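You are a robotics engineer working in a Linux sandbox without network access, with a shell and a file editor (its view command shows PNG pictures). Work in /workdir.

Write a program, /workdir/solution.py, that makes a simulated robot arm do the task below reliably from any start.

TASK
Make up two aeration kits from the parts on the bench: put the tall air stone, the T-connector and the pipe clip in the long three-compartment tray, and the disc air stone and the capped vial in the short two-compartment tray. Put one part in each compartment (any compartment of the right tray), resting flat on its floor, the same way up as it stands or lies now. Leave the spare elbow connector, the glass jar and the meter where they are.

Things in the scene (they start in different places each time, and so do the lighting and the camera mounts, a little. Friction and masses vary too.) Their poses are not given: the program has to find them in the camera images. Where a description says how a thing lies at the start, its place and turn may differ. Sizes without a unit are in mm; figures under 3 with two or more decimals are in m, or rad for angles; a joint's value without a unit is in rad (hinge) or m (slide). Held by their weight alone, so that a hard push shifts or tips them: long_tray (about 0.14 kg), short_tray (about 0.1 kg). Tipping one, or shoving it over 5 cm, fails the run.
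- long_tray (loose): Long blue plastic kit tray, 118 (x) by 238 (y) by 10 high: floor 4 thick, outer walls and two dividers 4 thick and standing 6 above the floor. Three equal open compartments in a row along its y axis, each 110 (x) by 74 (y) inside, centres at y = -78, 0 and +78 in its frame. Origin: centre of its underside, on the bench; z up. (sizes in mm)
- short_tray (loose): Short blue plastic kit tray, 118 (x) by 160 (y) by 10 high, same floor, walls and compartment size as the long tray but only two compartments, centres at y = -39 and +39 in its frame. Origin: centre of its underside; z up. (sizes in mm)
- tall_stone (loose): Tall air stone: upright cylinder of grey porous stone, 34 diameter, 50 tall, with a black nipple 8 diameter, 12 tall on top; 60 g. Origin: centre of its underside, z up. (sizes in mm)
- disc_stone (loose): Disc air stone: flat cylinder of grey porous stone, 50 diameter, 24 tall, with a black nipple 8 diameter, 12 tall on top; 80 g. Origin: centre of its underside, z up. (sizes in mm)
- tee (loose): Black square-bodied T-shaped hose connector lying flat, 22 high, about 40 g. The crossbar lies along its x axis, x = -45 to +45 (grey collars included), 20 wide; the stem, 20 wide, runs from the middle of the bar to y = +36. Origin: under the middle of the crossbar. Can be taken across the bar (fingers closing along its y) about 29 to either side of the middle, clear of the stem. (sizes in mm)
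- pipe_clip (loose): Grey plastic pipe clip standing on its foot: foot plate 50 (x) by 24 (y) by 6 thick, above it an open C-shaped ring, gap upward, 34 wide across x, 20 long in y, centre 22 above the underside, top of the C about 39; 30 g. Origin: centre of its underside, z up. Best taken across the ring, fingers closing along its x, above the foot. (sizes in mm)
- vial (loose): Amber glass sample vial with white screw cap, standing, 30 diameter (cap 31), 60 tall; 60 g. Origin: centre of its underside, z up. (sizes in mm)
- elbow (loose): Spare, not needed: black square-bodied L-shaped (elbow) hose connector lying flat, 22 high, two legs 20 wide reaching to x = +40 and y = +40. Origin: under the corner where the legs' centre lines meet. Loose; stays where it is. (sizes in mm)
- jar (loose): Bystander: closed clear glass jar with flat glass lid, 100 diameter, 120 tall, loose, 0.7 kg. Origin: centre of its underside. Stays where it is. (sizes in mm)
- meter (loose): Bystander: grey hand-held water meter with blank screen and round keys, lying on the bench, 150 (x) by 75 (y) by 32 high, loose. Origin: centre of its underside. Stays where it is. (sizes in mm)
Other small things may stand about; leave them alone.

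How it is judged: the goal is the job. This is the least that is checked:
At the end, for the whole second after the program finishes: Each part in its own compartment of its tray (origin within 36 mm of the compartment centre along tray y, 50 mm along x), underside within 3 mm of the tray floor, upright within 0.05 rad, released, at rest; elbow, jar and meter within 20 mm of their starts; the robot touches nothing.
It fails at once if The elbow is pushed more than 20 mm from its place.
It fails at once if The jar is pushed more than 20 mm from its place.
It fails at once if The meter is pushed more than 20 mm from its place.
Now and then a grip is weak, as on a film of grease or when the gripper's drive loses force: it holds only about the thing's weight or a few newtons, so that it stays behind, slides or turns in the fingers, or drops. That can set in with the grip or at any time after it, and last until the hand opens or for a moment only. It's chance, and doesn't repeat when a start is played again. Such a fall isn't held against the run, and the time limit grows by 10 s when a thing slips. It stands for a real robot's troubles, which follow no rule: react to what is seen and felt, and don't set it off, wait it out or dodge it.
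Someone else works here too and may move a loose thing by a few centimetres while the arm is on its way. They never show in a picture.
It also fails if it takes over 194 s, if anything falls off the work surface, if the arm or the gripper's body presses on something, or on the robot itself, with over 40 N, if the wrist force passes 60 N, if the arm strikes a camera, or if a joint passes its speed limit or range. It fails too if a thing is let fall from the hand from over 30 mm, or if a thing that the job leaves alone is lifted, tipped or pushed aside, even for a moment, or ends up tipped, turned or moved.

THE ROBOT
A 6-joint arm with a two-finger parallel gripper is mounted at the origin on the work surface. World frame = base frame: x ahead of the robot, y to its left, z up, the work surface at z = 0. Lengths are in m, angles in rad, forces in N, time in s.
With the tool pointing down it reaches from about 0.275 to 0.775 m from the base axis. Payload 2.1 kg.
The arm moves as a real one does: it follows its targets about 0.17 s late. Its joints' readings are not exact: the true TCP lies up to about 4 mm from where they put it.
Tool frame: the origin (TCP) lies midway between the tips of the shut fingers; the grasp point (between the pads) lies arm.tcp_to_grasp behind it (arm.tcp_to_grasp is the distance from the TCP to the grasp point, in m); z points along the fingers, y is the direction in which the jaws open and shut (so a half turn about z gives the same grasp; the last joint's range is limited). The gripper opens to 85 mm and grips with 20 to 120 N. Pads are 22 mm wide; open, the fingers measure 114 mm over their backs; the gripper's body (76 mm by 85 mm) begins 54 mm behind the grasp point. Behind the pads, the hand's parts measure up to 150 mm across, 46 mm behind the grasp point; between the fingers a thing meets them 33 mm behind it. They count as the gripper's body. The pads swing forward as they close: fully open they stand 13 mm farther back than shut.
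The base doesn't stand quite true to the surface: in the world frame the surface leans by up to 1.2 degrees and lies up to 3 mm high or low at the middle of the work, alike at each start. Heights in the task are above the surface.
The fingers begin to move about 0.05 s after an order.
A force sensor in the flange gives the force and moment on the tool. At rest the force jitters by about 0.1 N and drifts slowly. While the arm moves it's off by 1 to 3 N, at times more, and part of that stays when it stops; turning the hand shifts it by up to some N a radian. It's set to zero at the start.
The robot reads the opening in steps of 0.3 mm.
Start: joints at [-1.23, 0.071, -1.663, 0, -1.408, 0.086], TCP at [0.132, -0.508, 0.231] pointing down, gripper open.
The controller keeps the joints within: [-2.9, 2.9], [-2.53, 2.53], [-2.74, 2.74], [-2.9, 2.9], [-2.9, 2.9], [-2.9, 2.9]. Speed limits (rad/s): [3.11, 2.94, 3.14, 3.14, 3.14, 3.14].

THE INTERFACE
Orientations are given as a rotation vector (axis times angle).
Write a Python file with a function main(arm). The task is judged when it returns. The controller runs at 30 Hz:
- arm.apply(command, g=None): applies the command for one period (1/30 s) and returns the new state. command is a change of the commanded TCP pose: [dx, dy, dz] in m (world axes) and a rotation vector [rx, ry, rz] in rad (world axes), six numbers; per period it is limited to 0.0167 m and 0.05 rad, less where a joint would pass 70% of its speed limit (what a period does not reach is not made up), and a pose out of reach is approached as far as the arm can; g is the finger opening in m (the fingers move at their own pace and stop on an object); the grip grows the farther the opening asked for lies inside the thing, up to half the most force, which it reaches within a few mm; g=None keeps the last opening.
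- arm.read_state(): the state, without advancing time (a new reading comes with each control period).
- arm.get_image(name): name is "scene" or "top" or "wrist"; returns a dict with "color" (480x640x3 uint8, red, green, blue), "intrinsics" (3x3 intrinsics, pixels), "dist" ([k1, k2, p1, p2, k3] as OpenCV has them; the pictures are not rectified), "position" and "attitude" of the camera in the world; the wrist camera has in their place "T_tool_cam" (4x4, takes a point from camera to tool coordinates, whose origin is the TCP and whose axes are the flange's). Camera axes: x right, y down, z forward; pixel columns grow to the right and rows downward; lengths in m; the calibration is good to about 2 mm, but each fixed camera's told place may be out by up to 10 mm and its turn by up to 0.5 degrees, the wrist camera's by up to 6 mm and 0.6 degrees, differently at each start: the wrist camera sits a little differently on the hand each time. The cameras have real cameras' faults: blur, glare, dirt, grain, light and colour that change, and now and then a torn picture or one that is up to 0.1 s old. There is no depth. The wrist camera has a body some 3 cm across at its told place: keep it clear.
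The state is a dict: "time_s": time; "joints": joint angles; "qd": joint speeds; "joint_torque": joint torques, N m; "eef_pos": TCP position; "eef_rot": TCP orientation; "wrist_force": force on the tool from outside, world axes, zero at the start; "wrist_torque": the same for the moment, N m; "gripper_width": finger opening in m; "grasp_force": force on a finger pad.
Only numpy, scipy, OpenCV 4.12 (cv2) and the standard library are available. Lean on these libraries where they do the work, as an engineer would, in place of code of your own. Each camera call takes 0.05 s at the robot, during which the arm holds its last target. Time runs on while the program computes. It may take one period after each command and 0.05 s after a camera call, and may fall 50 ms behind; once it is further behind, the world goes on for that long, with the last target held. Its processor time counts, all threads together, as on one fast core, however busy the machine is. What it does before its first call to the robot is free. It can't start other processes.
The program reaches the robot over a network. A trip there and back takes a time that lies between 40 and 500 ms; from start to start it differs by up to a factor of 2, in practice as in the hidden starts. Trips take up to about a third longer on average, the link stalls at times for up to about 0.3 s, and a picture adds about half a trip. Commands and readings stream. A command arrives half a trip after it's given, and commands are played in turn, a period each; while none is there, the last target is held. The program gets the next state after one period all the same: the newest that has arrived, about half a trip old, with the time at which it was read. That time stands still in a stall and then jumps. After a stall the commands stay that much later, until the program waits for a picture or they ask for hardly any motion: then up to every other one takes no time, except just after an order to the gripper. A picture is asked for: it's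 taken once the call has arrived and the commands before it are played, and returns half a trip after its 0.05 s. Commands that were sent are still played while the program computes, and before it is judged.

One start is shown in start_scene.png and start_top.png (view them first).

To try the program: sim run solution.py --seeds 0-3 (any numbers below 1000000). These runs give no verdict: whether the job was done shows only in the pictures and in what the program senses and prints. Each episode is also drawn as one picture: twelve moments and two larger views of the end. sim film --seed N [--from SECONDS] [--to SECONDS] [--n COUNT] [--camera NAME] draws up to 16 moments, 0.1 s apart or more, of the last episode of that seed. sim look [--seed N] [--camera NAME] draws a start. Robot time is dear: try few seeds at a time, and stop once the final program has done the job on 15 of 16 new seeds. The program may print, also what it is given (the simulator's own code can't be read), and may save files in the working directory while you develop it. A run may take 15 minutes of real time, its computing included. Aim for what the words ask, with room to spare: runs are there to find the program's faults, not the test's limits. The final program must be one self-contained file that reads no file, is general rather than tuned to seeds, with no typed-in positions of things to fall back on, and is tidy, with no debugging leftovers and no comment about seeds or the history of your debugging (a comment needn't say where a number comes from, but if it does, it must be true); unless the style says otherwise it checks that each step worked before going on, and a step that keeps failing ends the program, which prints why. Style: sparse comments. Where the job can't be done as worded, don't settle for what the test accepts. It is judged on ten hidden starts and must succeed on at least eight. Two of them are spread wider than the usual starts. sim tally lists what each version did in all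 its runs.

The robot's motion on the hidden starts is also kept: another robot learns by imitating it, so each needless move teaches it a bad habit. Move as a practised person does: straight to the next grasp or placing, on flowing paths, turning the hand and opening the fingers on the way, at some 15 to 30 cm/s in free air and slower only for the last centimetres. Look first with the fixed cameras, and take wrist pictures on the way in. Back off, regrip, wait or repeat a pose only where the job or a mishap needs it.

View /workdir/start_scene.png

View /workdir/start_top.png

```bash
cd /workdir; ls -la; sim --help; sim run --help; sim look --help; sim film --help; nproc; python -V
```

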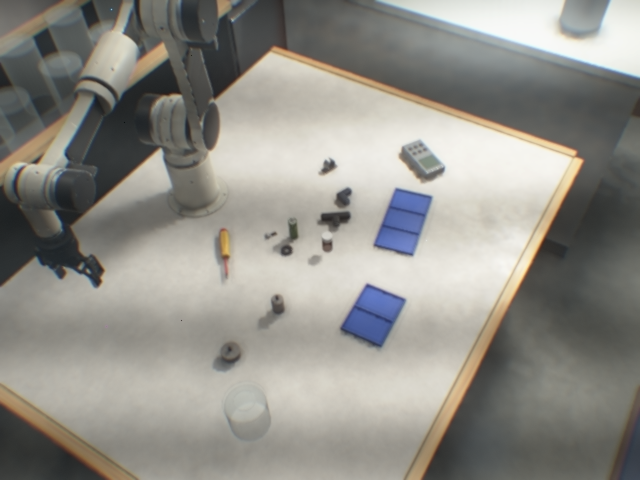

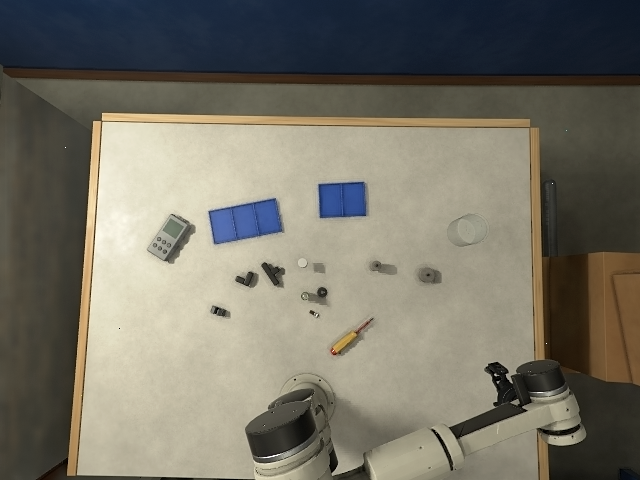

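```text
total 652
drwxr-xr-x  3 agent agent   4096 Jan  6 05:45 .
drwxr-xr-x 23 root  root    4096 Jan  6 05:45 ..
drwxr-xr-x  2 agent agent   4096 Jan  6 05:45 pics
-rw-r--r--  1 agent agent 307988 Jan  1  1970 start_scene.png
-rw-r--r--  1 agent agent 341413 Jan  1  1970 start_top.png
usage: sim [-h] {run,look,film,tally} ...

positional arguments:
  {run,look,film,tally}

options:
  -h, --help            show this help message and exit
usage: sim run [-h] [--seeds SEEDS] [--film] program

positional arguments:
  program

options:
  -h, --help     show this help message and exit
  --seeds SEEDS
  --film
usage: sim look [-h] [--seed SEED] [--camera CAMERA]

options:
  -h, --help       show this help message and exit
  --seed SEED
  --camera CAMERA
usage: sim film [-h] [--seed SEED] [--from START] [--to STOP] [--n N]
                [--camera CAMERA]

options:
  -h, --help       show this help message and exit
  --seed SEED
  --from START
  --to STOP
  --n N
  --camera CAMERA
4
Python 3.13.15
```

```bash
cd /workdir; for s in 1 2 3; do sim look --seed $s; done; sim look --seed 1 --camera wrist; ls pics; python -c "import matplotlib, PIL" ; pip list 2>/dev/null
```

```text
picture: /workdir/pics/look_1.png
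picture: /workdir/pics/look_2.png
picture: /workdir/pics/look_3.png
picture: /workdir/pics/look_4.png
look_1.png
look_2.png
look_3.png
look_4.png
Traceback (most recent call last):
  File "<string>", line 1, in <module>
    import matplotlib, PIL
ModuleNotFoundError: No module named 'matplotlib'
```

View /workdir/pics/look_1.png

View /workdir/pics/look_2.png

View /workdir/pics/look_4.png

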